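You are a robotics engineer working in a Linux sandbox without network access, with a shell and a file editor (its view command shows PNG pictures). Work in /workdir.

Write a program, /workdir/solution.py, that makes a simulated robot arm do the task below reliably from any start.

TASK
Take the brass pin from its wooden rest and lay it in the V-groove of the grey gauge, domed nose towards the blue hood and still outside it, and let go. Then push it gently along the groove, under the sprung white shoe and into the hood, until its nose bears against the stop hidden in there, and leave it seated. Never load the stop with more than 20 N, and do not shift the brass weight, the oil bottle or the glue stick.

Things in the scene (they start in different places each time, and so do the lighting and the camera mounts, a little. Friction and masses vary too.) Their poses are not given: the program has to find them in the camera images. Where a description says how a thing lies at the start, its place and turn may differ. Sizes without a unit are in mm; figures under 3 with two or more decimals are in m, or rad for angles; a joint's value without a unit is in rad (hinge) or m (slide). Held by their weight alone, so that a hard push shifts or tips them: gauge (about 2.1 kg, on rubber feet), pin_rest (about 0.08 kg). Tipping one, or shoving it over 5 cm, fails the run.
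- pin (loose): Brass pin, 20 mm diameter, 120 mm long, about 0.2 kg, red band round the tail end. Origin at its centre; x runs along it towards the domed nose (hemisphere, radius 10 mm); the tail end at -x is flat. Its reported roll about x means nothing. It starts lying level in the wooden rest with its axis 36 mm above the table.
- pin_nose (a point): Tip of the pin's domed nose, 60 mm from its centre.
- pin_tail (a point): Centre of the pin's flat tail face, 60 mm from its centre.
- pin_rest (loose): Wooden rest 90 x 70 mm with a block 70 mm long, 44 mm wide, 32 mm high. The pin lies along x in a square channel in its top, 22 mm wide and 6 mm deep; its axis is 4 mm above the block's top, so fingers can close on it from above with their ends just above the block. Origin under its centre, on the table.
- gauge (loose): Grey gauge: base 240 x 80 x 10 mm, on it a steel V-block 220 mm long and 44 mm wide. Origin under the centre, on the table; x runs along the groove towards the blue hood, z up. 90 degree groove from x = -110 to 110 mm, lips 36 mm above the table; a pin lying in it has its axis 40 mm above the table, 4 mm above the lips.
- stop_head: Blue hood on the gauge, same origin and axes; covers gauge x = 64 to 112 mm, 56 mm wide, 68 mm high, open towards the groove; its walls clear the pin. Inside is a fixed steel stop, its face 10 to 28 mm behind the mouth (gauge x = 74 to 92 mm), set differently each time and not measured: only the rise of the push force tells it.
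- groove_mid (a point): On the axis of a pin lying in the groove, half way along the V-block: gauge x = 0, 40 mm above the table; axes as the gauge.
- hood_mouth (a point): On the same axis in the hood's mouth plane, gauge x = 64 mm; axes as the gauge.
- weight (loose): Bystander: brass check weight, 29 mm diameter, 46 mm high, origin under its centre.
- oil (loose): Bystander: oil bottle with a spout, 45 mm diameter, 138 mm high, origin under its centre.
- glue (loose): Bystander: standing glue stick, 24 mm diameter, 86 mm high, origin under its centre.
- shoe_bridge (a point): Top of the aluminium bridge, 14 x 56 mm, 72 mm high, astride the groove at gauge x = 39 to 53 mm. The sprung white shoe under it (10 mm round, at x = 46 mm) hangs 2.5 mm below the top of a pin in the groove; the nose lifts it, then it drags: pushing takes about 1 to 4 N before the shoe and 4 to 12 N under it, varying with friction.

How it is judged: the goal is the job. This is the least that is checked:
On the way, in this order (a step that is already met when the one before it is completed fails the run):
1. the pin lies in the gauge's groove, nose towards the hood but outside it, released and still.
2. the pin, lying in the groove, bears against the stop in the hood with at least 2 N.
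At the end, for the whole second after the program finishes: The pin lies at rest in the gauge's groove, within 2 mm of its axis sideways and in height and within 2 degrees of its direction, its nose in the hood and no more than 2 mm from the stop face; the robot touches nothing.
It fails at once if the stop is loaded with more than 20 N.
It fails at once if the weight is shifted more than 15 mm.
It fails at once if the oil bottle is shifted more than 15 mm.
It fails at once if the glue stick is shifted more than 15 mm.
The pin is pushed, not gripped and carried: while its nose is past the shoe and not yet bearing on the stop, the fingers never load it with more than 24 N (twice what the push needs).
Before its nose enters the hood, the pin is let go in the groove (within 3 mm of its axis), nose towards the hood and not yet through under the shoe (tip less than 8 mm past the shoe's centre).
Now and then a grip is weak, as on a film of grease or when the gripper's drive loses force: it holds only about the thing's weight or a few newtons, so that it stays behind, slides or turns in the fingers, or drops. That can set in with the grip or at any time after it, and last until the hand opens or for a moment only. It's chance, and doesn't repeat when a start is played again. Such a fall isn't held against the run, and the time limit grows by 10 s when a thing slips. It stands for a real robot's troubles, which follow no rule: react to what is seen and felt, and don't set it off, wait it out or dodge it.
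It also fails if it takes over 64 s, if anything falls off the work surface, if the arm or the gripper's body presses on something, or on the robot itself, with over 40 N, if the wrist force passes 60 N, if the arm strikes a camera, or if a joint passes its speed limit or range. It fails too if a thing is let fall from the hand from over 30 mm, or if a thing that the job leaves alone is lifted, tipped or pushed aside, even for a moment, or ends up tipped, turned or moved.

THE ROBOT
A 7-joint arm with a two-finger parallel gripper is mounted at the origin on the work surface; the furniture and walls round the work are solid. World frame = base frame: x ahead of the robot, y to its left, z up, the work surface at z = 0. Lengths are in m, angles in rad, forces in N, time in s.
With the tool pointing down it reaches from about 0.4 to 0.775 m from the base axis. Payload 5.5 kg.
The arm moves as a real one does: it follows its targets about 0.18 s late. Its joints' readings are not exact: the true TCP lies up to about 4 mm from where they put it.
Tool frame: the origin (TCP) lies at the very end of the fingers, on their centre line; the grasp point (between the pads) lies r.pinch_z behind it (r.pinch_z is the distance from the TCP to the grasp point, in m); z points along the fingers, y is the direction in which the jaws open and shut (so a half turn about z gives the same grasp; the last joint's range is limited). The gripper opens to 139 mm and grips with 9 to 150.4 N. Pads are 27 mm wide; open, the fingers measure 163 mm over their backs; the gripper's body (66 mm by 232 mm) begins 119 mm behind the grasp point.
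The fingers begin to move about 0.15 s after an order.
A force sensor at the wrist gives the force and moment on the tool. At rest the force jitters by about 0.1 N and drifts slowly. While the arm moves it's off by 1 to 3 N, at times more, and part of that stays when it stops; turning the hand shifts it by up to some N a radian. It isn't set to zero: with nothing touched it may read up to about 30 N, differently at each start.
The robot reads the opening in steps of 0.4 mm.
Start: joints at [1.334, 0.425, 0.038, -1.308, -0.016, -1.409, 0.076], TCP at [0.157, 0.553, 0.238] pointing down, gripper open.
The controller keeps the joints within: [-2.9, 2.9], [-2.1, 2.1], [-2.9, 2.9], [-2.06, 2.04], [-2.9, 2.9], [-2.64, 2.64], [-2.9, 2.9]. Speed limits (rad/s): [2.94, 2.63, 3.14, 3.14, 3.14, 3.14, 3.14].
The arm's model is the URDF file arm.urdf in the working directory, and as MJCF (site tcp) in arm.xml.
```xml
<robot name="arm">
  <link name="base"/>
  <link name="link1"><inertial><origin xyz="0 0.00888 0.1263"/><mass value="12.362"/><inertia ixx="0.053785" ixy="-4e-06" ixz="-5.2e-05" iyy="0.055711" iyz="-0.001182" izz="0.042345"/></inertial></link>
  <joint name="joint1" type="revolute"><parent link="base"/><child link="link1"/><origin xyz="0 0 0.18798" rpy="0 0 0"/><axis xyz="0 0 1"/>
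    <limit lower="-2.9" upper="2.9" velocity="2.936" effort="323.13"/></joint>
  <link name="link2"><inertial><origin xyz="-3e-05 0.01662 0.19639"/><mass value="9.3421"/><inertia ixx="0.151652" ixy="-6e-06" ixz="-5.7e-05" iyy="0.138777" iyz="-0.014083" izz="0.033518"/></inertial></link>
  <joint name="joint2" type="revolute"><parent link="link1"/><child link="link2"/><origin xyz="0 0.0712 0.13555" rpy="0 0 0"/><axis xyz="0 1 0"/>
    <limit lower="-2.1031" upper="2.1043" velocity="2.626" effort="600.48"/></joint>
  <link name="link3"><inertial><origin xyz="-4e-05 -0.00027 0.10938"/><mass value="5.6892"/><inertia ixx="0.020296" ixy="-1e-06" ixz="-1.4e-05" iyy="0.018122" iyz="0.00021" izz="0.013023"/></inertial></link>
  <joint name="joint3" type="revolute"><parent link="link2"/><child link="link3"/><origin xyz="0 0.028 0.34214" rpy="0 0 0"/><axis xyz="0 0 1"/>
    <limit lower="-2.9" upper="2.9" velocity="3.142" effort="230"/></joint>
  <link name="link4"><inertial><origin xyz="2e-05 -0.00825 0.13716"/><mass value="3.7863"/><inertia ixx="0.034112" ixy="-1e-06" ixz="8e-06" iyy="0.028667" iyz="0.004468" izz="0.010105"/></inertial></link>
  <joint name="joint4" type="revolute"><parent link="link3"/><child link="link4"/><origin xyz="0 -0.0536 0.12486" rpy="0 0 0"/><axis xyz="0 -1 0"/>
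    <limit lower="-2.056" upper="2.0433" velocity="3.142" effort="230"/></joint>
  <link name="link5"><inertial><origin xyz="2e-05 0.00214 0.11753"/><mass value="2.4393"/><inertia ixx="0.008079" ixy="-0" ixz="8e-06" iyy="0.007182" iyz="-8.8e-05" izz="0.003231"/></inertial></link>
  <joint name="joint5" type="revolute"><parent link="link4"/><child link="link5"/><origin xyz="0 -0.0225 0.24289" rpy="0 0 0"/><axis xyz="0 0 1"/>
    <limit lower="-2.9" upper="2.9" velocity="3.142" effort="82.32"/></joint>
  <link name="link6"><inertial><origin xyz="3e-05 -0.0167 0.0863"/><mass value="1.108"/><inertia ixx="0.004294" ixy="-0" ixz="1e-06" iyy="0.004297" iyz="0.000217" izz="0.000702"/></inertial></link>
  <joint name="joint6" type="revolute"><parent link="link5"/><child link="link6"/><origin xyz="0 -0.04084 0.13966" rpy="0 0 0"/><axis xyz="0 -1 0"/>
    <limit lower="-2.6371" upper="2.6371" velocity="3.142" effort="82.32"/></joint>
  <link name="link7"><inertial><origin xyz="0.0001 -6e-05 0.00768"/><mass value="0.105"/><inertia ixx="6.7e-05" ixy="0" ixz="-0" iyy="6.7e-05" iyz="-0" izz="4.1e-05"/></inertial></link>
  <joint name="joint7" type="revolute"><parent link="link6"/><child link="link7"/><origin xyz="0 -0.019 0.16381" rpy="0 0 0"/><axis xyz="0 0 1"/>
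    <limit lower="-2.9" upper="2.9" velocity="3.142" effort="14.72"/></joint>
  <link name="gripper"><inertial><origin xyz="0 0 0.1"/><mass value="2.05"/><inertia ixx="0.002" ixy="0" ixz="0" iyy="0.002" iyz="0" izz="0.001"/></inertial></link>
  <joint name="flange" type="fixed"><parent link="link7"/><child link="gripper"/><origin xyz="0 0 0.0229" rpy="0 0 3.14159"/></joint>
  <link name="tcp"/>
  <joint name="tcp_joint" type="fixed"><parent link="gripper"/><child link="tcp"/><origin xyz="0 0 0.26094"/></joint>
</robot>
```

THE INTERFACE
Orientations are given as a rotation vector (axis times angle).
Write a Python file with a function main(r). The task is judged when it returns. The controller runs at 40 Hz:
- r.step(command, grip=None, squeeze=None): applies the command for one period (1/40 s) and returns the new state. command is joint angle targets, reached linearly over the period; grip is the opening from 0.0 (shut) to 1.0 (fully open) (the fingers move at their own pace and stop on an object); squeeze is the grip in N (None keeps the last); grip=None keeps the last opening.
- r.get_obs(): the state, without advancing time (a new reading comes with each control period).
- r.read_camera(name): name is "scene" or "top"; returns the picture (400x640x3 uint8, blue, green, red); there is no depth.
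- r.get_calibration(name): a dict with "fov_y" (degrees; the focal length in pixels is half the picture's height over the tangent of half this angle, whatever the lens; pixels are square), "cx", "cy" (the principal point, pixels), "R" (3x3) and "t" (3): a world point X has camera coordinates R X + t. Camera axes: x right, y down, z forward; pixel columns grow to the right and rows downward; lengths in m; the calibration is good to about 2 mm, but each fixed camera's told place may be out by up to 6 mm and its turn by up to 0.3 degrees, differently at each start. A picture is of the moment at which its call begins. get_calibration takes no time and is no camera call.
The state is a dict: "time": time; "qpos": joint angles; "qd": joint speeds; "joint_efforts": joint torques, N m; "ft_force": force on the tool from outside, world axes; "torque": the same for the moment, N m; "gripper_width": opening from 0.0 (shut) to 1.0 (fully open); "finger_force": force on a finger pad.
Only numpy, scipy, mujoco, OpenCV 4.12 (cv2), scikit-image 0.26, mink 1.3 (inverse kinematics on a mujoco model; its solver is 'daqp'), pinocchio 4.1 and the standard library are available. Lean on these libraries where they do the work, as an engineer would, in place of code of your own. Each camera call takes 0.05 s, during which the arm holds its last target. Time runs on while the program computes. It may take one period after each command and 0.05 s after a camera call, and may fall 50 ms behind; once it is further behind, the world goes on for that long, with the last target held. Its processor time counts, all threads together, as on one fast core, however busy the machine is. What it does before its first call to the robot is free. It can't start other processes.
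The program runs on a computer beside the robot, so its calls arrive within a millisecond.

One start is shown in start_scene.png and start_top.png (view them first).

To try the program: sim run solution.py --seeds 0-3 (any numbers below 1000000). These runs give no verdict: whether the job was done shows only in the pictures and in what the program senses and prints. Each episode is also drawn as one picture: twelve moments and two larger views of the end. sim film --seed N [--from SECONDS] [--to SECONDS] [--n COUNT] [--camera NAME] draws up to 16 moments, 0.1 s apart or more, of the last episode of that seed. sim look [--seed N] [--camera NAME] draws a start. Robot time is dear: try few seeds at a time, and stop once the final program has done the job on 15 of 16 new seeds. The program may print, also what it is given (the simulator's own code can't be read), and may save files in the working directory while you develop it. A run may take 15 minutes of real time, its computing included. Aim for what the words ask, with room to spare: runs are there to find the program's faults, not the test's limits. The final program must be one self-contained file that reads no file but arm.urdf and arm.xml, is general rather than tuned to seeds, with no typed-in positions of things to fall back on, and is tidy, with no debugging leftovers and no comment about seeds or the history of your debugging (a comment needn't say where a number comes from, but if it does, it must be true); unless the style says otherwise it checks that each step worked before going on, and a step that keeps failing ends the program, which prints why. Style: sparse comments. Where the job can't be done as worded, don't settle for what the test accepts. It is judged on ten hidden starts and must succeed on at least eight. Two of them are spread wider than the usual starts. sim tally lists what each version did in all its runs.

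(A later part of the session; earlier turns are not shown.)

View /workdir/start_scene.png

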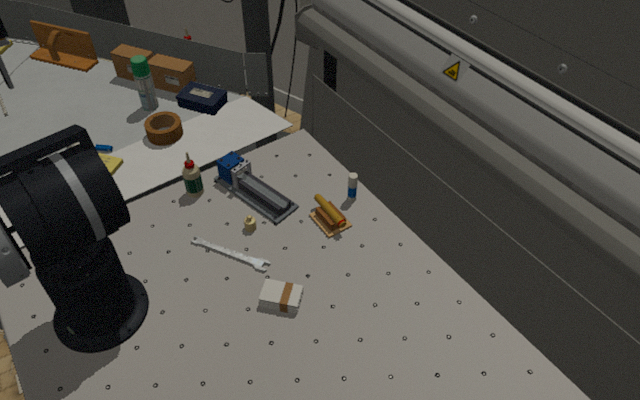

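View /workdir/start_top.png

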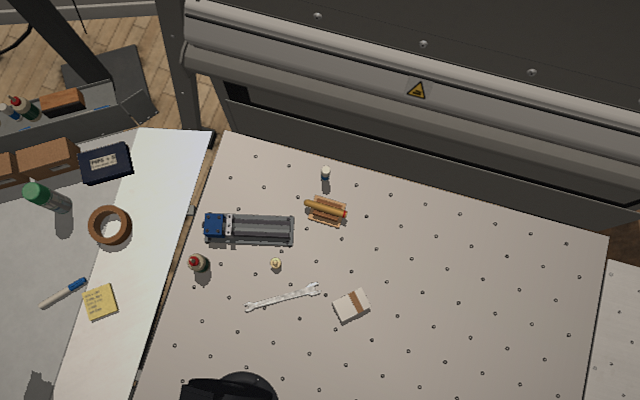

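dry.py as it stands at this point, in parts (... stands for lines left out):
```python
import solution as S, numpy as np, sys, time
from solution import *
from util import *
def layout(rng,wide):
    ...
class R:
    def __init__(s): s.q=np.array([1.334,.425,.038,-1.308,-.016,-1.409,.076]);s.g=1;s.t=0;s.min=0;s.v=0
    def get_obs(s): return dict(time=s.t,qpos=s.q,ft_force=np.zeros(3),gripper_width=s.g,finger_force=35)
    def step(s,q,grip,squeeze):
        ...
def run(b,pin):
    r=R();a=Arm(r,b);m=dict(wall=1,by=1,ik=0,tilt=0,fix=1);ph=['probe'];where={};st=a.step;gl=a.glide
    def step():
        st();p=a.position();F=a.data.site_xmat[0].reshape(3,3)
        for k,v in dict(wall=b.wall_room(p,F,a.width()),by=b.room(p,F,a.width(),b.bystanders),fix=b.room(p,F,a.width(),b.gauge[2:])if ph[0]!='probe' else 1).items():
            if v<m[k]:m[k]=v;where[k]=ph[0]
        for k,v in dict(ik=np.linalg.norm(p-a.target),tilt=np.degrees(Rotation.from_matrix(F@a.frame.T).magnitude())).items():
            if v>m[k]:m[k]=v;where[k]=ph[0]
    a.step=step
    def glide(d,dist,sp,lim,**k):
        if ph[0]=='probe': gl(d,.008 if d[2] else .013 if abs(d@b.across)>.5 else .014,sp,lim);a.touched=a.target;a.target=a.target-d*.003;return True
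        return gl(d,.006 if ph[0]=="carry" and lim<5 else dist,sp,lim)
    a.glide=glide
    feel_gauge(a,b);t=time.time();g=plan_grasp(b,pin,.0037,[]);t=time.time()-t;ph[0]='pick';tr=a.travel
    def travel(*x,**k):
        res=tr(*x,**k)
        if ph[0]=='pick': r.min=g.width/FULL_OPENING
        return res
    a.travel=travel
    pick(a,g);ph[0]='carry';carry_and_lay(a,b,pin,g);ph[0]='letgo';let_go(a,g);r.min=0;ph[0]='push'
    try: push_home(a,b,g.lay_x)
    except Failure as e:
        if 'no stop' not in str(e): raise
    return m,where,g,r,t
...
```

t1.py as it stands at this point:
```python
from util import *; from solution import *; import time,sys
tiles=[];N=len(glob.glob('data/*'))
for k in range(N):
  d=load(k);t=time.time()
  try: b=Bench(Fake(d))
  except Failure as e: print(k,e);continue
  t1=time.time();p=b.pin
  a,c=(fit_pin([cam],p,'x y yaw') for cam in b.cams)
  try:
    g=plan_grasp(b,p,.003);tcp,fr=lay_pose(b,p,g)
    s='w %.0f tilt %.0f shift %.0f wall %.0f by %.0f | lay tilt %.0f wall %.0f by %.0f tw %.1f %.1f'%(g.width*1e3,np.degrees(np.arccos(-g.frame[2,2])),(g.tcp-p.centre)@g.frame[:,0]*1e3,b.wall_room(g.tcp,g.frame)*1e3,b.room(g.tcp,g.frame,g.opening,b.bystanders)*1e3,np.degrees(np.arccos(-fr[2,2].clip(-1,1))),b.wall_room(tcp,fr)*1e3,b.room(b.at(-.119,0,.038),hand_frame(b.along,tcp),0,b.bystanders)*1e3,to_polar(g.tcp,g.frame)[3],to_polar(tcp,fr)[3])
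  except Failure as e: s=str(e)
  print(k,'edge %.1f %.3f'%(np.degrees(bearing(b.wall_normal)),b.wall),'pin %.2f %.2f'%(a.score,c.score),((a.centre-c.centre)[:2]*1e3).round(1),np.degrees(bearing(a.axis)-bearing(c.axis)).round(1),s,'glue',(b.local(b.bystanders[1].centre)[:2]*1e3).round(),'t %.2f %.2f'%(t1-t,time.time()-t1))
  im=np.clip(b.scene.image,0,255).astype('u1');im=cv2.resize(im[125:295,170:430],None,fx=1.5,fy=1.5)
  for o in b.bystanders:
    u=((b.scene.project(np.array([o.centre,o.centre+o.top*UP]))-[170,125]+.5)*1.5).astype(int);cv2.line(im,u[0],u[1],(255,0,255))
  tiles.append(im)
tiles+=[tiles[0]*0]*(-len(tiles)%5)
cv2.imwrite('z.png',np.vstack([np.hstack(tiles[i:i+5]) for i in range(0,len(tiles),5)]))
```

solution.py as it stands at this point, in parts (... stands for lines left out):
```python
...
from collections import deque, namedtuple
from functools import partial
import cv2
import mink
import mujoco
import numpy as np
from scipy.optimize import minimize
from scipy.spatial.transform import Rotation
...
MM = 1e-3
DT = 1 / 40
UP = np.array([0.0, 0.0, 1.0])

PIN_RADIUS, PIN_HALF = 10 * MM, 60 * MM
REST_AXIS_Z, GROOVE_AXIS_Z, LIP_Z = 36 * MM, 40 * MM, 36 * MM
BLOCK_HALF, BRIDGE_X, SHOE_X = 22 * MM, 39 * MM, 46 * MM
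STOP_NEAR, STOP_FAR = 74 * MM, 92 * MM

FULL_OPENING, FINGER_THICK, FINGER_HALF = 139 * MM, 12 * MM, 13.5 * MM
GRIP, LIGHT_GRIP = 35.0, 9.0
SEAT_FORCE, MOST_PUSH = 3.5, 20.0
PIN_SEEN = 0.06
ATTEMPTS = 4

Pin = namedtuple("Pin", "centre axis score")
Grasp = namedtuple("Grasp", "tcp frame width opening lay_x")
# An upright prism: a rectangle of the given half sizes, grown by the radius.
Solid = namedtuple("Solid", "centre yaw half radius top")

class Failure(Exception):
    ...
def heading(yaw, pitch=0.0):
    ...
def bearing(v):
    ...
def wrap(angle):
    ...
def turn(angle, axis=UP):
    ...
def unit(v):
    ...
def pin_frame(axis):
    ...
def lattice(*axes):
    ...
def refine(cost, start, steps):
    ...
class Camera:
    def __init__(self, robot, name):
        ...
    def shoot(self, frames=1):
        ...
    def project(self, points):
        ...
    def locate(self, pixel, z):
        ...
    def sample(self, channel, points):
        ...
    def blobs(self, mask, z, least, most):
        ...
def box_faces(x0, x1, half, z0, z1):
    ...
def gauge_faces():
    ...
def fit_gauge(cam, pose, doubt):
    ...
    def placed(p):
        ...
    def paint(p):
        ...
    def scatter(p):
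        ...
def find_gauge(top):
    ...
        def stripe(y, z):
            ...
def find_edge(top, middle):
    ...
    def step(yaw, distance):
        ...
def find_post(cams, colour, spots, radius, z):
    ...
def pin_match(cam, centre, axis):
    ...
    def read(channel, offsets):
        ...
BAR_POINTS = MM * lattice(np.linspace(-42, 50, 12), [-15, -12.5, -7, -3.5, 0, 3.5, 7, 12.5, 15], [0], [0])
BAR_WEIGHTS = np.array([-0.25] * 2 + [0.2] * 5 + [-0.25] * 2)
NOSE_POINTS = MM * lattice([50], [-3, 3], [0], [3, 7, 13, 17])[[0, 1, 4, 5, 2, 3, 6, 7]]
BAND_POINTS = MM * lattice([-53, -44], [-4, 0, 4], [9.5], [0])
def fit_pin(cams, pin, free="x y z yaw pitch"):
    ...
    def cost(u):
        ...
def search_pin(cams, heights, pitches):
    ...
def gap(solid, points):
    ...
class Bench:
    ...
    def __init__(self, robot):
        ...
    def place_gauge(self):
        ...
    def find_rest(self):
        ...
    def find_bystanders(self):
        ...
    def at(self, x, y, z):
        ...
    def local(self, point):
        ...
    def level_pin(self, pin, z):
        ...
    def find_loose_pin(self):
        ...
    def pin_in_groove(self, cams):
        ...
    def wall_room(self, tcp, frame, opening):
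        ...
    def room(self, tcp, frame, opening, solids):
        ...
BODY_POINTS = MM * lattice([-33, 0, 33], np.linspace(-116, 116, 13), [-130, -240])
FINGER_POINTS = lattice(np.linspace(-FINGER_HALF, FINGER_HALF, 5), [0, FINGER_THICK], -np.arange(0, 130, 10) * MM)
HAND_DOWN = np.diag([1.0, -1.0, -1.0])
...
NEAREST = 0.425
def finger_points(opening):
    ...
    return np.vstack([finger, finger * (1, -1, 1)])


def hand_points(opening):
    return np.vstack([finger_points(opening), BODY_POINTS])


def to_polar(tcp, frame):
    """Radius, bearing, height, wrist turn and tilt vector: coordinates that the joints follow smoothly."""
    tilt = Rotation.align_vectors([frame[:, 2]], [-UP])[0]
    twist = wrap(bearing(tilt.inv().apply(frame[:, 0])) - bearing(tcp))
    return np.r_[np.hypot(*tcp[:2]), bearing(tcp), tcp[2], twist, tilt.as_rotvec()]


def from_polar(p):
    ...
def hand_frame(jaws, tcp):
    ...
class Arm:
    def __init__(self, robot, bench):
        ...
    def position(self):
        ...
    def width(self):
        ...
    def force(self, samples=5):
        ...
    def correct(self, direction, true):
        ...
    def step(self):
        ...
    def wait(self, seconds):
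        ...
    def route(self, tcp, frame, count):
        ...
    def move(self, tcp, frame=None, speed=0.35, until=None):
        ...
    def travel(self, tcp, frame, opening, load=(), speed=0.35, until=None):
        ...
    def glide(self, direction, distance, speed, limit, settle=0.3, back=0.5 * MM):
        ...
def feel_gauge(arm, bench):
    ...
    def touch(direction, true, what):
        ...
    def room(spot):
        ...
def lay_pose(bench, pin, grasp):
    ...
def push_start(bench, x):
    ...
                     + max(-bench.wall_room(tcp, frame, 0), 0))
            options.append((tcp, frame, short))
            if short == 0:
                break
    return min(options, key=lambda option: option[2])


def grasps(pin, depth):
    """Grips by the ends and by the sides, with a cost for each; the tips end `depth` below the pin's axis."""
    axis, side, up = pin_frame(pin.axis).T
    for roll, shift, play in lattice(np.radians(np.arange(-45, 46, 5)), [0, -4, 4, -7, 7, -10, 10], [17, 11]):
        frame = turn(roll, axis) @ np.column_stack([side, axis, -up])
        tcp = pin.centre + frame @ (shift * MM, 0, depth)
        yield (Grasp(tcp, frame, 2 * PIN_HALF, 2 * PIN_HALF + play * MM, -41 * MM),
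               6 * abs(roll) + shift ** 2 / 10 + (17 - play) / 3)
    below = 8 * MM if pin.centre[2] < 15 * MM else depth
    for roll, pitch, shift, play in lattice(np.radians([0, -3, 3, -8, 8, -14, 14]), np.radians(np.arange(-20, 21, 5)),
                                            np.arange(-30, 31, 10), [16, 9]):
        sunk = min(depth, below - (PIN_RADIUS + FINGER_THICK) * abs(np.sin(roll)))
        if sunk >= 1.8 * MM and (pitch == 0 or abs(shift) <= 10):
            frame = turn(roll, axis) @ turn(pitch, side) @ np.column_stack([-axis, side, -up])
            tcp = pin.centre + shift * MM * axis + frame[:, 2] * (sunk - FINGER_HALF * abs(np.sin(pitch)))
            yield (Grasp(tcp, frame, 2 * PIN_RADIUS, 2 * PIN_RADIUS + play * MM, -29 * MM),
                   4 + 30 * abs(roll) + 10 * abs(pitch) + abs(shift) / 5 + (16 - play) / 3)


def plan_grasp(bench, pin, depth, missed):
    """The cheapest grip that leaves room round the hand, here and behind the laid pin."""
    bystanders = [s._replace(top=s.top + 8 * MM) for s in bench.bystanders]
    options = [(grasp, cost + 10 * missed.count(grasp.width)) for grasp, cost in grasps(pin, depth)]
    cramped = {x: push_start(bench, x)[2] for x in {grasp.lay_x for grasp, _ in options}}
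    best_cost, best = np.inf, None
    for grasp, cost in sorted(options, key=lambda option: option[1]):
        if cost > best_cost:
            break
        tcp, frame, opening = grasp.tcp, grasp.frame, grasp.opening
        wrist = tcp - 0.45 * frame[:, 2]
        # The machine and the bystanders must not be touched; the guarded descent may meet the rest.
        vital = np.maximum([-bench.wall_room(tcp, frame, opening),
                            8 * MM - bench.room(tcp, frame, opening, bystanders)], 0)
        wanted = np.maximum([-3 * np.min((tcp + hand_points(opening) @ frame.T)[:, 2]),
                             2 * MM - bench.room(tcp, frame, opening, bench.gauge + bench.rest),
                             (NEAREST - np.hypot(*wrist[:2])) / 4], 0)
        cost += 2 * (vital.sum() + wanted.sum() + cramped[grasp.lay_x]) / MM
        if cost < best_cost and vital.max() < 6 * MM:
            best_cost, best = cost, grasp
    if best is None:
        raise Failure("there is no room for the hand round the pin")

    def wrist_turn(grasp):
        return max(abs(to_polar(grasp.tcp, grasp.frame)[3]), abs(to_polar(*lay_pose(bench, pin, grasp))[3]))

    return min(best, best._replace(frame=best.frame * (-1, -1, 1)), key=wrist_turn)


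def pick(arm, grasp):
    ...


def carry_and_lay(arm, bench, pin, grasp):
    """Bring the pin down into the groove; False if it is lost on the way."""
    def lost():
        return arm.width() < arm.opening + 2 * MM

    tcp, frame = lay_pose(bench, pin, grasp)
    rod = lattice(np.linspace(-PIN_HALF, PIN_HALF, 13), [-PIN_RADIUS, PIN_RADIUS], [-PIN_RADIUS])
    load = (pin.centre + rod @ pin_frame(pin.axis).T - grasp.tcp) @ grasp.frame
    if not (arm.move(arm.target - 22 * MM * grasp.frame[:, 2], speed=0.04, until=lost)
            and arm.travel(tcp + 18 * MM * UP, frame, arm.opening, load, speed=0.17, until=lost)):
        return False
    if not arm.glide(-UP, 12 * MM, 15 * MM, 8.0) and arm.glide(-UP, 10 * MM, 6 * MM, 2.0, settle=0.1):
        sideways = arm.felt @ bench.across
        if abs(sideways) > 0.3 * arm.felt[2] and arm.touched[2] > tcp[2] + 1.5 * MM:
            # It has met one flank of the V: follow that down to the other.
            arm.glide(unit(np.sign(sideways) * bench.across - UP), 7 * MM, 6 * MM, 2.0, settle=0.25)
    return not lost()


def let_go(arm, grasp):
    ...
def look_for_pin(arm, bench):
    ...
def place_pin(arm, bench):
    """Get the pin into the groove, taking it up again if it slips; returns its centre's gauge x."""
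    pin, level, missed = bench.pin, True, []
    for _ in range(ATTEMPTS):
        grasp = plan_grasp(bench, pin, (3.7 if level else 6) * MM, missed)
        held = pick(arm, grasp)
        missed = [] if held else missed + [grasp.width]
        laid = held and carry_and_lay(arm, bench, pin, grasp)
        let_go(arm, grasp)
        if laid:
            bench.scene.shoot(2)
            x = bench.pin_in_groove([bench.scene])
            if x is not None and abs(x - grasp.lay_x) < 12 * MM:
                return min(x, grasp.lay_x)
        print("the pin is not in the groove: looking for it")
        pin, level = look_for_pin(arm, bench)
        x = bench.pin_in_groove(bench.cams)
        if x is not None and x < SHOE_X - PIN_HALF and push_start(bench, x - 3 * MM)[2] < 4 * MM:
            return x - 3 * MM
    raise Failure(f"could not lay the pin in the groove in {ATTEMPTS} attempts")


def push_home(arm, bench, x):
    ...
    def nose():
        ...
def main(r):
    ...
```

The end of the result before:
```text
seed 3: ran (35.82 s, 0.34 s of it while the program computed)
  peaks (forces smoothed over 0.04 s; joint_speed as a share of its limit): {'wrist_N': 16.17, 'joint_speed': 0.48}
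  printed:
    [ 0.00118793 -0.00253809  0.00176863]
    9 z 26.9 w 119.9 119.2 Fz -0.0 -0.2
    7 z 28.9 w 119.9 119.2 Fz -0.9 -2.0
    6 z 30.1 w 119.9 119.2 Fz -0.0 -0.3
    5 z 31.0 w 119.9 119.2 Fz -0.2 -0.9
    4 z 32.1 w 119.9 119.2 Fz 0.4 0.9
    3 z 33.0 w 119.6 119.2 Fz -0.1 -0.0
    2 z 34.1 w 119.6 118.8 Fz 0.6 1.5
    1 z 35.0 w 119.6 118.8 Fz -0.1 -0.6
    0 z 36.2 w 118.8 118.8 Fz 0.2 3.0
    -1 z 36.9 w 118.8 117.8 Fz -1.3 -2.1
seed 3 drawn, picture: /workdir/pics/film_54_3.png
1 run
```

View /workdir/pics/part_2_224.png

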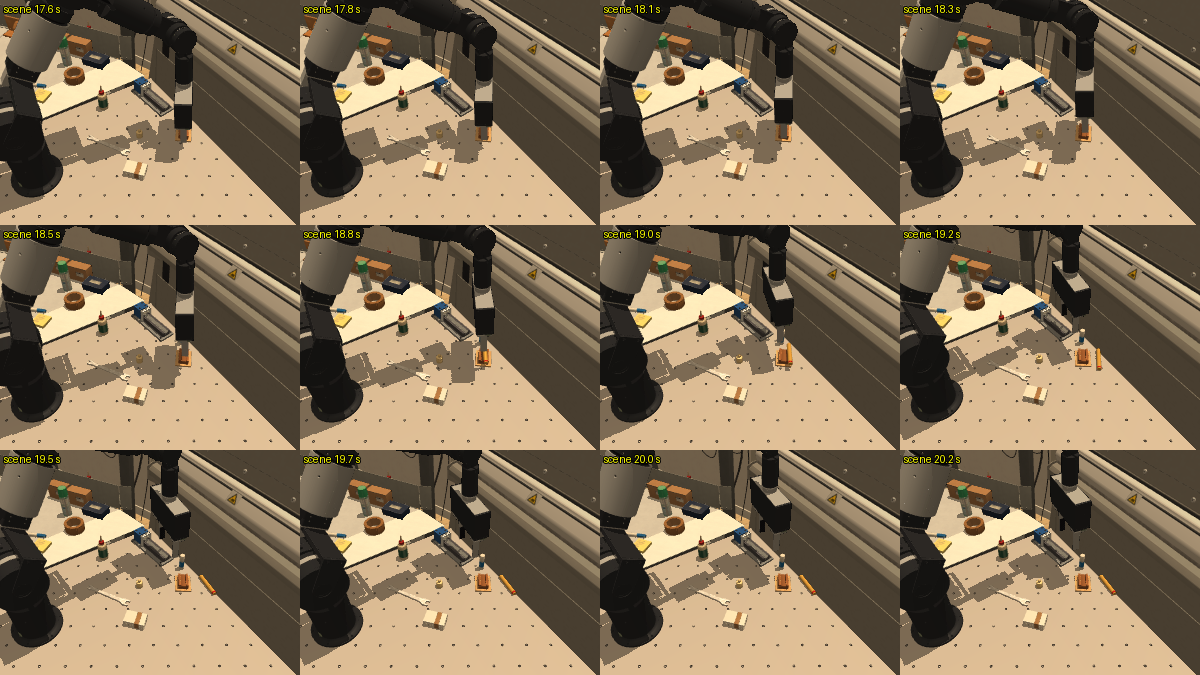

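```bash
cd /workdir; python - <<'E'
s=open('solution.py').read()
def rep(a,b):
    global s
    assert a in s,a
    s=s.replace(a,b)
def between(a,b,new):
    global s
    i=s.index(a);j=s.index(b,i);s=s[:i]+new+s[j:]
between("def grasps(","    for roll, pitch, shift, play",'''def grasps(pin, level):
    """Grips by the ends and by the sides, with a cost for each."""
    axis, side, up = pin_frame(pin.axis).T
    depth = GRIP_DEPTH if level else GRIP_DEPTH + 2 * MM
    for roll, shift, play, less in lattice(np.radians(np.arange(-45, 46, 5)), [0, -4, 4, -7, 7, -10, 10], [17, 11], [0, 2]):
        frame = turn(roll, axis) @ np.column_stack([side, axis, -up])
        tcp = pin.centre + frame @ (shift * MM, 0, depth - less * MM)
        yield (Grasp(tcp, frame, 2 * PIN_HALF, 2 * PIN_HALF + play * MM, -41 * MM),
               6 * abs(roll) + shift ** 2 / 10 + (17 - play) / 3 + 2 * less)
    # Beside the pin, the rest's block or the groove's lips are only 4 mm below its axis.
    below = 4 * MM if level and pin.centre[2] > 30 * MM else 8 * MM
''')
rep("if sunk >= 1.8 * MM and","if sunk >= 2.5 * MM and")
rep("GRIP, LIGHT_GRIP = 35.0, 9.0\n","GRIP, LIGHT_GRIP = 35.0, 9.0\n# The fingertips go this far past the pin's axis: the flat of the pads stops about 3.5 mm short of them.\nGRIP_DEPTH = 6 * MM\n")
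rep("def plan_grasp(bench, pin, depth, missed)","def plan_grasp(bench, pin, level, missed)")
rep("in grasps(pin, depth)]","in grasps(pin, level)]")
rep("(3.7 if level else 6) * MM, missed)","level, missed)")
rep('''        wanted = np.maximum([-3 * np.min((tcp + hand_points(opening) @ frame.T)[:, 2]),
                             2 * MM - bench.room(tcp, frame, opening, bench.gauge + bench.rest),
''','''        wanted = np.maximum([-3 * lowest(tcp, frame, opening),
                             2 * MM - bench.room(tcp, frame, opening, bench.gauge + bench.rest),
                             -bench.room(tcp + MM * UP, frame, grasp.width, bench.gauge + bench.rest),
''')
rep("2 * MM - bench.room(tcp, frame, opening, bench.gauge","2 * MM - bench.room(tcp + MM * UP, frame, opening, bench.gauge")
rep("def to_polar",'''def lowest(tcp, frame, opening):
    return tcp[2] + np.min(finger_points(opening) @ frame[2])


def to_polar''')
rep('''    tcp, frame = lay_pose(bench, pin, grasp)
''','''    tcp, frame = lay_pose(bench, pin, grasp)
    tcp[2] += max(LIP_Z - lowest(tcp, frame, grasp.width), 0)
''')
rep("arm.touched[2] > tcp[2] + 1.5 * MM","arm.touched[2] > tcp[2] + 1 * MM")
open('solution.py','w').write(s)
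E
sed -i 's/plan_grasp(b,pin,.0037,\[\])/plan_grasp(b,pin,True,[])/' dry.py; sed -i 's/plan_grasp(b,p,.003)/plan_grasp(b,p,True,[])/; s/wall_room(g.tcp,g.frame)/wall_room(g.tcp,g.frame,g.opening)/; s/wall_room(tcp,fr)/wall_room(tcp,fr,g.opening)/' t1.py
export OMP_NUM_THREADS=1; python dry.py 0.4 0 80 > d1.txt & python dry.py 0 1 80 > d2.txt; wait; cat d1.txt d2.txt; python t1.py 2>/dev/null | sed 's/.* w / w /' | cut -c1-70; cat solution.py
```

```text
flagged 0 of 80
17 {'wall': (2.2, 'push'), 'by': (40.5, 'carry'), 'ik': (0.2, 'probe'), 'tilt': (0.0, 'probe'), 'fix': (4.5, 'letgo')} w 0.12 fx -4 v 1.5 t 0.3
24 there is no room for the hand round the pin
38 {'wall': (-0.1, 'carry'), 'by': (33.0, 'pick'), 'ik': (0.2, 'pick'), 'tilt': (0.0, 'probe'), 'fix': (12.0, 'pick')} w 0.02 fx 10 v 2.1 t 0.6
45 {'wall': (24.3, 'push'), 'by': (28.9, 'pick'), 'ik': (0.2, 'probe'), 'tilt': (0.0, 'pick'), 'fix': (4.5, 'letgo')} w 0.12 fx -2 v 1.9 t 0.0
63 {'wall': (93.0, 'probe'), 'by': (75.6, 'pick'), 'ik': (0.2, 'pick'), 'tilt': (0.0, 'probe'), 'fix': (4.5, 'letgo')} w 0.12 fx -0 v 1.5 t 0.0
flagged 5 of 80
 w 120 tilt 0 shift 0 wall 13 by 37 | lay tilt 0 wall 85 by 35 tw -0.1
 w 120 tilt 0 shift 0 wall 69 by 45 | lay tilt 0 wall 70 by 90 tw -0.1
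 w 120 tilt 0 shift 0 wall 117 by 82 | lay tilt 0 wall 50 by 18 tw -0.
 w 120 tilt 0 shift 0 wall 53 by 78 | lay tilt 0 wall 120 by 137 tw -0
 w 120 tilt 0 shift 0 wall 144 by 119 | lay tilt 0 wall 73 by 100 tw 0
 w 120 tilt 15 shift -0 wall 2 by 132 | lay tilt 0 wall 36 by 48 tw -0
 w 120 tilt 0 shift 0 wall 105 by 68 | lay tilt 0 wall 96 by 106 tw 0.
 w 120 tilt 0 shift 0 wall 6 by 67 | lay tilt 0 wall 189 by 161 tw -0.
 w 120 tilt 10 shift -0 wall 4 by 115 | lay tilt 0 wall 148 by 129 tw 
 w 120 tilt 0 shift 0 wall 77 by 124 | lay tilt 0 wall 93 by 69 tw -0.
 w 120 tilt 0 shift 0 wall 151 by 115 | lay tilt 0 wall 50 by 27 tw -0
 w 120 tilt 10 shift 0 wall 5 by 50 | lay tilt 0 wall 40 by 72 tw -0.2
 w 120 tilt nan shift 0 wall 106 by 91 | lay tilt 0 wall 19 by 32 tw -
 w 120 tilt 0 shift 0 wall 3 by 62 | lay tilt 0 wall 175 by 62 tw -0.3
 w 120 tilt nan shift 0 wall 90 by 31 | lay tilt 0 wall 97 by 70 tw -0
 w 120 tilt 0 shift 0 wall 23 by 10 | lay tilt 0 wall 136 by 88 tw -0.
 w 120 tilt nan shift 0 wall 13 by 82 | lay tilt 0 wall 166 by 67 tw -
 w 20 tilt 20 shift -0 wall 5 by 67 | lay tilt 20 wall 85 by 117 tw 1.
 w 120 tilt 0 shift 0 wall 38 by 88 | lay tilt 0 wall 164 by 87 tw 0.4
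 w 120 tilt 5 shift 0 wall 4 by 101 | lay tilt 0 wall 112 by 55 tw -0.
 w 120 tilt 0 shift 0 wall 9 by 18 | lay tilt 0 wall 64 by -2 tw -0.3 
 w 120 tilt 0 shift 0 wall 25 by 22 | lay tilt 0 wall 63 by 169 tw -0.
 w 120 tilt 0 shift 0 wall 30 by 10 | lay tilt 0 wall 225 by 79 tw -0.
 w 120 tilt 10 shift 0 wall 6 by 95 | lay tilt 0 wall 117 by 93 tw -0.
"""Lay the brass pin in the gauge's groove and push it home against the hidden stop.

The cameras find everything; three touches on the gauge then tie the arm to the cameras.
The pin is taken by its ends where there is room, because that keeps the long side of the
gripper's body parallel to the machine behind the table.
"""
from collections import deque, namedtuple
from functools import partial

import cv2
import mink
import mujoco
import numpy as np
from scipy.optimize import minimize
from scipy.spatial.transform import Rotation

cv2.setNumThreads(1)

MM = 1e-3
DT = 1 / 40
UP = np.array([0.0, 0.0, 1.0])

PIN_RADIUS, PIN_HALF = 10 * MM, 60 * MM
REST_AXIS_Z, GROOVE_AXIS_Z, LIP_Z = 36 * MM, 40 * MM, 36 * MM
BLOCK_HALF, BRIDGE_X, SHOE_X = 22 * MM, 39 * MM, 46 * MM
STOP_NEAR, STOP_FAR = 74 * MM, 92 * MM

FULL_OPENING, FINGER_THICK, FINGER_HALF = 139 * MM, 12 * MM, 13.5 * MM
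GRIP, LIGHT_GRIP = 35.0, 9.0
# The fingertips go this far past the pin's axis: the flat of the pads stops about 3.5 mm short of them.
GRIP_DEPTH = 6 * MM
SEAT_FORCE, MOST_PUSH = 3.5, 20.0
PIN_SEEN = 0.06
ATTEMPTS = 4

Pin = namedtuple("Pin", "centre axis score")
Grasp = namedtuple("Grasp", "tcp frame width opening lay_x")
# An upright prism: a rectangle of the given half sizes, grown by the radius.
Solid = namedtuple("Solid", "centre yaw half radius top")


class Failure(Exception):
    pass


def heading(yaw, pitch=0.0):
    return np.stack([np.cos(yaw) * np.cos(pitch), np.sin(yaw) * np.cos(pitch),
                     np.sin(pitch) + 0 * yaw], axis=-1)


def bearing(v):
    return np.arctan2(v[1], v[0])


def wrap(angle):
    return (angle + np.pi) % (2 * np.pi) - np.pi


def turn(angle, axis=UP):
    return Rotation.from_rotvec(angle * axis).as_matrix()


def unit(v):
    return v / np.linalg.norm(v, axis=-1, keepdims=True)


def pin_frame(axis):
    side = unit(np.cross(UP, axis))
    return np.column_stack([axis, side, np.cross(axis, side)])


def lattice(*axes):
    return np.stack(np.meshgrid(*axes, indexing="ij"), -1).reshape(-1, len(axes))


def refine(cost, start, steps):
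    """Nelder-Mead, restarted once, in units of the given steps."""
    x, steps = np.array(start, float), np.array(steps)
    for size in (1.0, 0.4):
        simplex = size * np.vstack([np.zeros(len(x)), np.eye(len(x))])
        found = minimize(lambda u: cost(x + u * steps), simplex[0], method="Nelder-Mead",
                         options=dict(initial_simplex=simplex, xatol=0.04, fatol=np.inf))
        x = x + found.x * steps
    return x, found.fun


# ---------------------------------------------------------------- seeing

class Camera:
    def __init__(self, robot, name):
        cal = robot.get_calibration(name)
        f = 200 / np.tan(np.radians(cal["fov_y"]) / 2)
        self.robot, self.name = robot, name
        self.matrix = np.array([[f, 0, cal["cx"]], [0, f, cal["cy"]], [0, 0, 1]]) @ cal["R"]
        self.eye = -np.asarray(cal["R"]).T @ cal["t"]
        self.balance = None

    def shoot(self, frames=1):
        image = sum(self.robot.read_camera(self.name).astype(np.float32) for _ in range(frames)) / frames
        if self.balance is None:
            # The bare table fills most of the lower middle of both pictures.
            self.balance = 150 / np.median(image[240::4, 200:440:4], axis=(0, 1))
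        self.image = image * self.balance
        b, g, r = cv2.split(self.image)
        total = b + g + r + 60
        self.blue = (b - r) / total
        self.red = (r - g - 1.5 * np.maximum(g - b, 0)) / total
        self.yellow = (g - b - 0.5 * np.abs(r - g)) / total
        self.light = np.log(total)

    def project(self, points):
        p = (points - self.eye) @ self.matrix.T
        return p[..., :2] / p[..., 2:]

    def locate(self, pixel, z):
        ray = np.linalg.solve(self.matrix, [*pixel, 1.0])
        return self.eye + ray * (z - self.eye[2]) / ray[2]

    def sample(self, channel, points):
        """The channel's values at n x m x 3 world points."""
        return cv2.remap(channel, self.project(points).astype(np.float32), None, cv2.INTER_LINEAR)

    def blobs(self, mask, z, least, most):
        """Pixel centres of the blobs of the given area that lie about within reach."""
        _, _, stats, centres = cv2.connectedComponentsWithStats(mask.astype(np.uint8))
        return [c for c, area in zip(centres[1:], stats[1:, cv2.CC_STAT_AREA])
                if least <= area <= most and 0.2 < np.hypot(*self.locate(c, z)[:2]) < 0.9]


def box_faces(x0, x1, half, z0, z1):
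    corners = [(x0, -half), (x1, -half), (x1, half), (x0, half)]
    sides = [[(*p, z0), (*q, z0), (*q, z1), (*p, z1)] for p, q in zip(corners, corners[1:] + corners[:1])]
    return sides + [[(*p, z1) for p in corners]]


def gauge_faces():
    """The gauge's faces in painting order."""
    profile = [(-22, 36), (-10, 36), (0, 26), (10, 36), (22, 36)]
    strips = list(zip(profile, profile[1:]))
    tops = [[(-110, *p), (64, *p), (64, *q), (-110, *q)] for p, q in strips]
    ends = [[(-110, q[0], 10), (-110, p[0], 10), (-110, *p), (-110, *q)] for p, q in strips]
    return MM * np.array(box_faces(-120, 120, 40, 2, 10) + tops[1:3] + box_faces(-110, 64, 22, 10, 36)[:3]
                         + ends + tops[::3] + box_faces(64, 112, 28, 10, 68)
                         + box_faces(39, 53, 28, 10, 72)[:3:2] + box_faces(39, 53, 28, 62, 72))


def fit_gauge(cam, pose, doubt):
    """The pose (x, y, yaw) at which each face of the model covers an evenly coloured region."""
    zoom, tile, model = 3, 36, gauge_faces()

    def placed(p):
        return model @ turn(p[2]).T + (p[0], p[1], 0)

    outline = cam.project(placed(pose).reshape(-1, 3))
    lo, hi = np.maximum(outline.min(0).astype(int) - 8, 0), outline.max(0).astype(int) + 8
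    crop = cv2.resize(cam.image[lo[1]:hi[1], lo[0]:hi[0]], None, fx=zoom, fy=zoom)

    def paint(p):
        faces = placed(p)
        px = np.round(((cam.project(faces) - lo + 0.5) * zoom - 0.5) * 16).astype(np.int32)
        normals = np.cross(faces[:, 1] - faces[:, 0], faces[:, 2] - faces[:, 0])
        labels = np.zeros(crop.shape[:2], np.uint8)
        for i in np.flatnonzero((normals * (cam.eye - faces[:, 0])).sum(1) > 0):
            cv2.fillConvexPoly(labels, px[i], int(i) + 1, cv2.LINE_8, 4)
        return labels

    rows, cols = np.nonzero(cv2.dilate(paint(pose), np.ones((12 * zoom + 1,) * 2)))
    pixels = rows * crop.shape[1] + cols
    tiles = (rows // tile * (crop.shape[1] // tile + 1) + cols // tile) * (len(model) + 1)
    colours = np.log(crop[rows, cols][:, ::2].T + 25.0).astype(float, order="C")

    def scatter(p):
        region = tiles + paint(p).ravel()[pixels]
        count = np.bincount(region) + 1e-9
        return -sum((np.bincount(region, c) ** 2 / count).sum() for c in colours)

    shifts = np.arange(-doubt, doubt + MM, 3 * MM)
    return refine(scatter, min(pose + lattice(shifts, shifts, [0]), key=scatter), [3 * MM, 3 * MM, 0.03])[0]


def find_gauge(top):
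    """Rough pose: from the blue hood, the way in which a light groove runs between dark lips."""
    yaw, shift = lattice(np.radians(np.arange(0, 360, 2)), np.arange(-6, 7, 3) * MM).T
    along, across = heading(yaw), heading(yaw + np.pi / 2)
    best_score, best = 0.03, None
    for pixel in top.blobs(top.blue > 0.08, 60 * MM, 150, 900):
        origin = top.locate(pixel, 60 * MM) * (1, 1, 0) - 88 * MM * along + shift[:, None] * across

        def stripe(y, z):
            line = along[:, None] * np.linspace(-100, 25, 20)[:, None] + across[:, None] * y + z * UP
            return top.sample(top.light, origin[:, None] + line * MM)

        lips = np.maximum(stripe(-16, 36), stripe(16, 36))
        groove = np.maximum(stripe(-5, 31), stripe(5, 31))
        table = np.minimum(stripe(-55, 0), stripe(55, 0))
        score = np.minimum(np.median(groove - lips, axis=1), np.median(table - lips, axis=1))
        i = score.argmax()
        if score[i] > best_score:
            best_score, best = score[i], np.r_[origin[i, :2], yaw[i]]
    if best is None:
        raise Failure("the gauge is not to be seen")
    return best


def find_edge(top, middle):
    """The table's far edge, the first long straight line beyond the work: outward normal and distance."""
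    def step(yaw, distance):
        normal, along = heading(yaw), heading(yaw + np.pi / 2)
        foot = normal * distance[:, None] + along * (along @ middle)[:, None]
        line = foot[:, None] + along[:, None] * np.linspace(-0.45, 0.15, 25)[:, None]
        lit = [top.sample(top.light, line + d * MM * normal[:, None]) for d in (-9, -3, 3, 9)]
        return np.abs(lit[0] + lit[1] - lit[2] - lit[3]) / 2

    yaw, distance = lattice(bearing(middle) + np.radians(np.arange(-40, 41)),
                            np.linalg.norm(middle) + np.arange(0, 0.35, 0.005)).T
    score = np.percentile(step(yaw, distance), 20, axis=1)
    if score.max() < 0.06:
        raise Failure("the table's far edge is not to be seen")
    beyond = distance - heading(yaw) @ middle
    i = np.argmax(score * (beyond < beyond[score >= 0.06].min() + 20 * MM))
    p, _ = refine(lambda p: -step(p[:1], p[1:]).mean(), [yaw[i], distance[i]], [0.01, 3 * MM])
    return heading(p[0]), p[1]


def find_post(cams, colour, spots, radius, z):
    """The spot on which both cameras see a cylinder of this colour at height z."""
    score = 0
    for cam in cams:
        view = unit((cam.eye - spots) * (1, 1, 0))
        side = np.cross(UP, view)
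        offsets = np.array([(0.8, 0), (0.6, 0.6), (0.6, -0.6), (0, 1.6), (0, -1.6)]) * radius
        seen = cam.sample(getattr(cam, colour), (spots + z * UP)[:, None] + offsets @ np.stack([view, side], 1))
        score = score + np.maximum(seen[:, :3].mean(1) - np.maximum(seen[:, 3:].max(1), 0), 0)
    near = (score > 0.85 * score.max()) & (np.linalg.norm(spots - spots[score.argmax()], axis=1) < radius)
    return spots[near].mean(0)


def pin_match(cam, centre, axis):
    """How well pins (n x 3 centres and axes) explain a yellow bar with a red band at its tail."""
    view = unit(cam.eye - centre)
    side = unit(np.cross(axis, view))
    basis = np.stack([axis, side, np.cross(side, axis), np.cross(view, side)], 1)

    def read(channel, offsets):
        return cam.sample(channel, centre[:, None] + offsets @ basis)

    bar = read(cam.yellow, BAR_POINTS).reshape(len(axis), -1, len(BAR_WEIGHTS)) @ BAR_WEIGHTS
    nose = read(cam.yellow, NOSE_POINTS).reshape(-1, 2, 4).mean(2)
    band = read(cam.red, BAND_POINTS).reshape(-1, 2, 3).mean(2)
    return (0.5 * (bar.mean(1) + np.sort(bar)[:, :6].mean(1))
            + 0.2 * (nose[:, 0] - nose[:, 1]) + 0.15 * (band[:, 0] - band[:, 1]))


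# Offsets from the pin's centre: along it, sideways, out towards the camera, on past the nose as seen.
BAR_POINTS = MM * lattice(np.linspace(-42, 50, 12), [-15, -12.5, -7, -3.5, 0, 3.5, 7, 12.5, 15], [0], [0])
BAR_WEIGHTS = np.array([-0.25] * 2 + [0.2] * 5 + [-0.25] * 2)
NOSE_POINTS = MM * lattice([50], [-3, 3], [0], [3, 7, 13, 17])[[0, 1, 4, 5, 2, 3, 6, 7]]
BAND_POINTS = MM * lattice([-53, -44], [-4, 0, 4], [9.5], [0])


def fit_pin(cams, pin, free="x y z yaw pitch"):
    """Refine the named coordinates of the pin."""
    start = np.r_[pin.centre, bearing(pin.axis), np.arcsin(pin.axis[2]) if "pitch" in free else 0]
    moves = np.diag([4 * MM] * 3 + [0.06] * 2)[[n in free.split() for n in ("x", "y", "z", "yaw", "pitch")]]

    def cost(u):
        p = start + u @ moves
        return -np.mean([pin_match(cam, p[None, :3], heading(*p[3:])[None]) for cam in cams])

    u, value = refine(cost, np.zeros(len(moves)), np.ones(len(moves)))
    p = start + u @ moves
    return Pin(p[:3], heading(*p[3:]), -value)


def search_pin(cams, heights, pitches):
    """The best of the pins that lead away from a red spot, at the given centre heights and pitches."""
    yaw, pitch, z = lattice(np.radians(np.arange(0, 360, 4)), np.radians(pitches), heights).T
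    possible = z - 50 * MM * np.abs(np.sin(pitch)) > 4 * MM
    axes, z = heading(yaw, pitch)[possible], z[possible]
    best = Pin(None, None, -np.inf)
    for cam in cams:
        spots = cam.blobs(cam.red > 0.06, 30 * MM, 2, 45)
        for pixel in sorted(spots, key=lambda p: -cam.red[round(p[1]), round(p[0])])[:4]:
            ray = unit(cam.locate(pixel, 0) - cam.eye)
            centres = cam.eye + ray * ((z - 53 * MM * axes[:, 2] - cam.eye[2]) / ray[2])[:, None] + 53 * MM * axes
            score = np.mean([pin_match(c, centres, axes) for c in cams], axis=0)
            i = score.argmax()
            if score[i] > best.score:
                best = Pin(centres[i], axes[i], score[i])
    if best.centre is None:
< truncated lines 322-534 >
... for u in np.linspace(0, 1, count + 1)[1:]:
            p, rotation = from_polar(a + (b - a) * u ** 3 * (10 - 15 * u + 6 * u * u))
            yield p + self.bench.wall_normal * min(0, room(p, rotation) - allowed), rotation

    def move(self, tcp, frame=None, speed=0.35, until=None):
        """A smooth free move; returns False if `until` cut it short."""
        frame = self.frame if frame is None else frame
        swing = np.linalg.norm((to_polar(tcp, frame) - to_polar(self.target, self.frame))[3:] * (1, 3, 3, 3))
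        length = np.linalg.norm(tcp - self.target)
        seconds = max(0.3, length / speed, 2.2 * np.sqrt(length), swing)
        for self.target, self.frame in self.route(tcp, frame, int(seconds / DT)):
            self.step()
            if until and until():
                return False
        return True

    def travel(self, tcp, frame, opening, load=(), speed=0.35, until=None):
        """Rise, set the opening, cross over whatever lies in the way, and come down to the pose."""
        bench, height = self.bench, tcp[2]
        hand = np.vstack([hand_points(w) for w in np.linspace(self.width(), opening, 3)] + list(load))
        for p, rotation in self.route(tcp, frame, 25):
            points = p + hand @ rotation.T
            for solid in bench.bystanders + bench.gauge + bench.rest:
                below = points[gap(solid, points) < 12 * MM, 2]
                height = max(height, p[2] + solid.top + 14 * MM - below.min(initial=np.inf))
        if height > self.target[2] + 2 * MM and not self.move(np.r_[self.target[:2], height], None, speed, until):
            return False
        self.opening = opening
        if height > tcp[2] + 2 * MM and not self.move(np.r_[tcp[:2], height], frame, speed, until):
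            return False
        return self.move(tcp, frame, speed, until)

    def glide(self, direction, distance, speed, limit, settle=0.3, back=0.5 * MM):
        """Creep along until the force against the motion passes the limit; True if it did."""
        self.wait(settle)
        zero, start = self.force(), self.target
        steps = max(1, int(np.ceil(distance / speed / DT)))
        for i in range(1, steps + 8):
            self.target = start + direction * distance * min(i / steps, 1)
            self.step()
            self.felt = self.force(1) - zero
            if -self.felt @ direction > limit:
                self.touched = self.position()
                self.target = self.target + direction * ((self.touched - self.target) @ direction - back)
                return True
        return False


# ---------------------------------------------------------------- the job

def feel_gauge(arm, bench):
    """Touch the lips, the bridge and the V-block's side with shut fingers to learn the arm's offset."""
    def touch(direction, true, what):
        if not arm.glide(direction, 30 * MM, (6 if direction[2] else 8) * MM, 1.2, back=3 * MM):
            raise Failure(f"did not feel {what}")
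        arm.correct(direction, true @ direction)
        arm.wait(0.1)

    frame = hand_frame(bench.along, bench.origin)
    arm.opening = 0.0
    arm.move(bench.at(0, 0, 0.17), frame, speed=0.4)
    arm.move(bench.at(5 * MM, 0, LIP_Z + 8 * MM))
    touch(-UP, LIP_Z * UP, "the gauge's lips")
    arm.move(bench.at(BRIDGE_X - FINGER_THICK - 14 * MM, 0, 62 * MM))
    touch(bench.along, bench.at(BRIDGE_X - FINGER_THICK, 0, 0), "the bridge")

    def room(spot):
        tcp = bench.at(*spot)
        return min(bench.room(tcp, frame, 0, bench.bystanders + bench.rest) - 10 * MM,
                   bench.wall_room(tcp, frame, 0), np.hypot(*tcp[:2]) - NEAREST, 10 * MM) + 0.01 * spot[0]

    beside = BLOCK_HALF + FINGER_HALF
    x, y, z = max(lattice(np.arange(-90, 20, 15) * MM, np.array([-1, 1]) * (beside + 13 * MM), [29 * MM]), key=room)
    arm.move(bench.at(x, y, 54 * MM))
    arm.move(bench.at(x, y, z))
    touch(-np.sign(y) * bench.across, bench.at(x, np.sign(y) * beside, 0), "the V-block's side")


def lay_pose(bench, pin, grasp):
    """The hand's pose that puts the held pin in the groove, leaning only as far as the machine demands."""
    carry = bench.axes @ pin_frame(pin.axis).T
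    down = carry @ grasp.frame[:, 2]
    upright = -np.arctan2(down @ bench.across, -down[2])
    for lean in np.radians(np.arange(0, 21, 2)) * np.sign(bench.wall_normal @ bench.across):
        rotation = turn(upright + lean, bench.along) @ carry
        tcp = bench.at(grasp.lay_x, 0, GROOVE_AXIS_Z) + rotation @ (grasp.tcp - pin.centre)
        if bench.wall_room(tcp, rotation @ grasp.frame, grasp.opening) > 0:
            break
    return tcp, rotation @ grasp.frame


def push_start(bench, x):
    """The pose of the shut fingers behind a pin centred at gauge x, and how far it is short of room."""
    behind = bench.at(x - PIN_HALF - FINGER_THICK - 4 * MM, 0, GROOVE_AXIS_Z)
    inward = np.sign(bench.wall_normal @ bench.across)
    options = []
    for lean, shift in lattice(np.radians(np.arange(0, 41, 4)) * inward, np.array([0, -4, 4, -7, 7]) * MM):
        rolled = turn(lean, bench.along)
        frame = rolled @ hand_frame(bench.along, bench.origin)
        tcp = behind + shift * rolled @ bench.across
        # The fingers' ends stay above the lips, yet must reach well down the tail's face.
        raised = (LIP_Z + 3 * MM + FINGER_HALF * abs(np.sin(lean)) - tcp[2]) / np.cos(lean)
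        tcp = tcp - raised * frame[:, 2]
        if raised < 4 * MM:
            short = (max(8 * MM - bench.room(tcp, frame, 0, bench.bystanders), 0)
                     + max(-bench.wall_room(tcp, frame, 0), 0))
            options.append((tcp, frame, short))
            if short == 0:
                break
    return min(options, key=lambda option: option[2])


def grasps(pin, level):
    """Grips by the ends and by the sides, with a cost for each."""
    axis, side, up = pin_frame(pin.axis).T
    depth = GRIP_DEPTH if level else GRIP_DEPTH + 2 * MM
    for roll, shift, play, less in lattice(np.radians(np.arange(-45, 46, 5)), [0, -4, 4, -7, 7, -10, 10], [17, 11], [0, 2]):
        frame = turn(roll, axis) @ np.column_stack([side, axis, -up])
        tcp = pin.centre + frame @ (shift * MM, 0, depth - less * MM)
        yield (Grasp(tcp, frame, 2 * PIN_HALF, 2 * PIN_HALF + play * MM, -41 * MM),
               6 * abs(roll) + shift ** 2 / 10 + (17 - play) / 3 + 2 * less)
    # Beside the pin, the rest's block or the groove's lips are only 4 mm below its axis.
    below = 4 * MM if level and pin.centre[2] > 30 * MM else 8 * MM
    for roll, pitch, shift, play in lattice(np.radians([0, -3, 3, -8, 8, -14, 14]), np.radians(np.arange(-20, 21, 5)),
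                                            np.arange(-30, 31, 10), [16, 9]):
        sunk = min(depth, below - (PIN_RADIUS + FINGER_THICK) * abs(np.sin(roll)))
        if sunk >= 2.5 * MM and (pitch == 0 or abs(shift) <= 10):
            frame = turn(roll, axis) @ turn(pitch, side) @ np.column_stack([-axis, side, -up])
            tcp = pin.centre + shift * MM * axis + frame[:, 2] * (sunk - FINGER_HALF * abs(np.sin(pitch)))
            yield (Grasp(tcp, frame, 2 * PIN_RADIUS, 2 * PIN_RADIUS + play * MM, -29 * MM),
                   4 + 30 * abs(roll) + 10 * abs(pitch) + abs(shift) / 5 + (16 - play) / 3)


def plan_grasp(bench, pin, level, missed):
    """The cheapest grip that leaves room round the hand, here and behind the laid pin."""
    bystanders = [s._replace(top=s.top + 8 * MM) for s in bench.bystanders]
    options = [(grasp, cost + 10 * missed.count(grasp.width)) for grasp, cost in grasps(pin, level)]
    cramped = {x: push_start(bench, x)[2] for x in {grasp.lay_x for grasp, _ in options}}
    best_cost, best = np.inf, None
    for grasp, cost in sorted(options, key=lambda option: option[1]):
        if cost > best_cost:
            break
        tcp, frame, opening = grasp.tcp, grasp.frame, grasp.opening
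        wrist = tcp - 0.45 * frame[:, 2]
        # The machine and the bystanders must not be touched; the guarded descent may meet the rest.
        vital = np.maximum([-bench.wall_room(tcp, frame, opening),
                            8 * MM - bench.room(tcp, frame, opening, bystanders)], 0)
        wanted = np.maximum([-3 * lowest(tcp, frame, opening),
                             2 * MM - bench.room(tcp + MM * UP, frame, opening, bench.gauge + bench.rest),
                             -bench.room(tcp + MM * UP, frame, grasp.width, bench.gauge + bench.rest),
                             (NEAREST - np.hypot(*wrist[:2])) / 4], 0)
        cost += 2 * (vital.sum() + wanted.sum() + cramped[grasp.lay_x]) / MM
        if cost < best_cost and vital.max() < 6 * MM:
            best_cost, best = cost, grasp
    if best is None:
        raise Failure("there is no room for the hand round the pin")

    def wrist_turn(grasp):
        return max(abs(to_polar(grasp.tcp, grasp.frame)[3]), abs(to_polar(*lay_pose(bench, pin, grasp))[3]))

    return min(best, best._replace(frame=best.frame * (-1, -1, 1)), key=wrist_turn)


def pick(arm, grasp):
    """Close on the pin; True if the fingers stop at its size and hold it firmly."""
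    approach = grasp.frame[:, 2]
    arm.travel(grasp.tcp - 20 * MM * approach, grasp.frame, grasp.opening)
    if arm.glide(approach, 20 * MM, 13 * MM, 3.0) and (grasp.tcp - arm.touched) @ approach > 5 * MM:
        return False
    for _ in range(3):
        while arm.opening > grasp.width - 8 * MM:
            arm.opening -= 40 * MM * DT
            arm.step()
        arm.wait(0.2)
        arm.squeeze = GRIP
        arm.wait(0.3)
        if abs(arm.width() - grasp.width) > 3.5 * MM:
            return False
        if arm.obs["finger_force"] > GRIP / 2:
            return True
        print("the grip is weak: gripping again")
        arm.opening, arm.squeeze = grasp.opening, LIGHT_GRIP
        arm.wait(0.45)
    return False


def carry_and_lay(arm, bench, pin, grasp):
    """Bring the pin down into the groove; False if it is lost on the way."""
    def lost():
        return arm.width() < arm.opening + 2 * MM

    tcp, frame = lay_pose(bench, pin, grasp)
    tcp[2] += max(LIP_Z - lowest(tcp, frame, grasp.width), 0)
    rod = lattice(np.linspace(-PIN_HALF, PIN_HALF, 13), [-PIN_RADIUS, PIN_RADIUS], [-PIN_RADIUS])
    load = (pin.centre + rod @ pin_frame(pin.axis).T - grasp.tcp) @ grasp.frame
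    if not (arm.move(arm.target - 22 * MM * grasp.frame[:, 2], speed=0.04, until=lost)
            and arm.travel(tcp + 18 * MM * UP, frame, arm.opening, load, speed=0.17, until=lost)):
        return False
    if not arm.glide(-UP, 12 * MM, 15 * MM, 8.0) and arm.glide(-UP, 10 * MM, 6 * MM, 2.0, settle=0.1):
        sideways = arm.felt @ bench.across
        if abs(sideways) > 0.3 * arm.felt[2] and arm.touched[2] > tcp[2] + 1 * MM:
            # It has met one flank of the V: follow that down to the other.
            arm.glide(unit(np.sign(sideways) * bench.across - UP), 7 * MM, 6 * MM, 2.0, settle=0.25)
    return not lost()


def let_go(arm, grasp):
    """Open a little and draw the fingers straight back."""
    arm.squeeze = LIGHT_GRIP
    arm.opening = min(max(arm.width(), grasp.width) + 7 * MM, FULL_OPENING)
    # The lower finger of a leaning hand sinks as it opens.
    arm.target = arm.target + UP * abs(arm.frame[2, 1]) * 7 * MM
    arm.wait(0.45)
    arm.move(arm.target - 45 * MM * arm.frame[:, 2])


def look_for_pin(arm, bench):
    """Take the arm out of the picture and find the pin once it lies still."""
    aside = 0.52 * heading(bearing(bench.origin) + 0.6) + 0.2 * UP
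    arm.move(np.r_[arm.target[:2], 0.16])
    arm.move(aside, hand_frame(bench.along, aside), speed=0.4)
    last = None
    for _ in range(6):
        arm.wait(0.2)
        for cam in bench.cams:
            cam.shoot()
        pin, level = bench.find_loose_pin()
        if pin.score > PIN_SEEN and last and np.linalg.norm((pin.centre - last.centre)[:2]) < 3 * MM:
            return pin, level
        last = pin
    raise Failure("the pin is not to be seen lying still")


def place_pin(arm, bench):
    """Get the pin into the groove, taking it up again if it slips; returns its centre's gauge x."""
    pin, level, missed = bench.pin, True, []
    for _ in range(ATTEMPTS):
        grasp = plan_grasp(bench, pin, level, missed)
        held = pick(arm, grasp)
        missed = [] if held else missed + [grasp.width]
        laid = held and carry_and_lay(arm, bench, pin, grasp)
        let_go(arm, grasp)
        if laid:
            bench.scene.shoot(2)
            x = bench.pin_in_groove([bench.scene])
            if x is not None and abs(x - grasp.lay_x) < 12 * MM:
                return min(x, grasp.lay_x)
        print("the pin is not in the groove: looking for it")
        pin, level = look_for_pin(arm, bench)
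        x = bench.pin_in_groove(bench.cams)
        if x is not None and x < SHOE_X - PIN_HALF and push_start(bench, x - 3 * MM)[2] < 4 * MM:
            return x - 3 * MM
    raise Failure(f"could not lay the pin in the groove in {ATTEMPTS} attempts")


def push_home(arm, bench, x):
    """Push the tail with the back of a shut finger until the force rises above the shoe's drag."""
    def nose():
        return bench.local(arm.position())[0] + FINGER_THICK + 2 * PIN_HALF

    start, frame, short = push_start(bench, x)
    if short > 8 * MM:
        raise Failure("there is no room for the fingers behind the pin")
    arm.travel(start + 18 * MM * UP, frame, 0.0)
    if arm.glide(-UP, 18 * MM, 15 * MM, 3.0) and arm.touched[2] > start[2] + 1 * MM:
        raise Failure("the fingers could not get down behind the pin")
    zero, history, drag = arm.force(), [], np.inf
    while True:
        speed = np.interp(nose(), [SHOE_X - 12 * MM, SHOE_X - 6 * MM, STOP_NEAR - 10 * MM, STOP_NEAR - 4 * MM],
                          [14 * MM, 8 * MM, 8 * MM, 3.5 * MM])
        arm.target = arm.target + bench.along * speed * DT
        arm.step()
        reached, push = nose(), (zero - arm.force(2)) @ bench.along
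        history.append((reached, push))
        if reached > STOP_NEAR - 6 * MM:
            drag = np.median([f for at, f in history if 1.5 * MM < reached - at < 8 * MM])
        if push > drag + SEAT_FORCE:
            arm.wait(0.4)
            load = (zero - arm.force()) @ bench.along - drag
            if load > SEAT_FORCE:
                break
        if push > MOST_PUSH or reached > STOP_FAR + 12 * MM:
            arm.move(arm.target - 8 * MM * bench.along)
            raise Failure(f"no stop felt: {push:.1f} N with the nose at gauge x = {reached / MM:.0f} mm")
    arm.move(arm.target - 8 * MM * bench.along)
    arm.move(arm.target + 60 * MM * UP)
    arm.wait(0.3)
    print(f"seated: nose at gauge x = {reached / MM:.1f} mm, drag {drag:.1f} N, stop loaded with {load:.1f} N")


def main(r):
    try:
        bench = Bench(r)
        arm = Arm(r, bench)
        feel_gauge(arm, bench)
        push_home(arm, bench, place_pin(arm, bench))
    except Failure as why:
        print(f"stopped: {why}")
```

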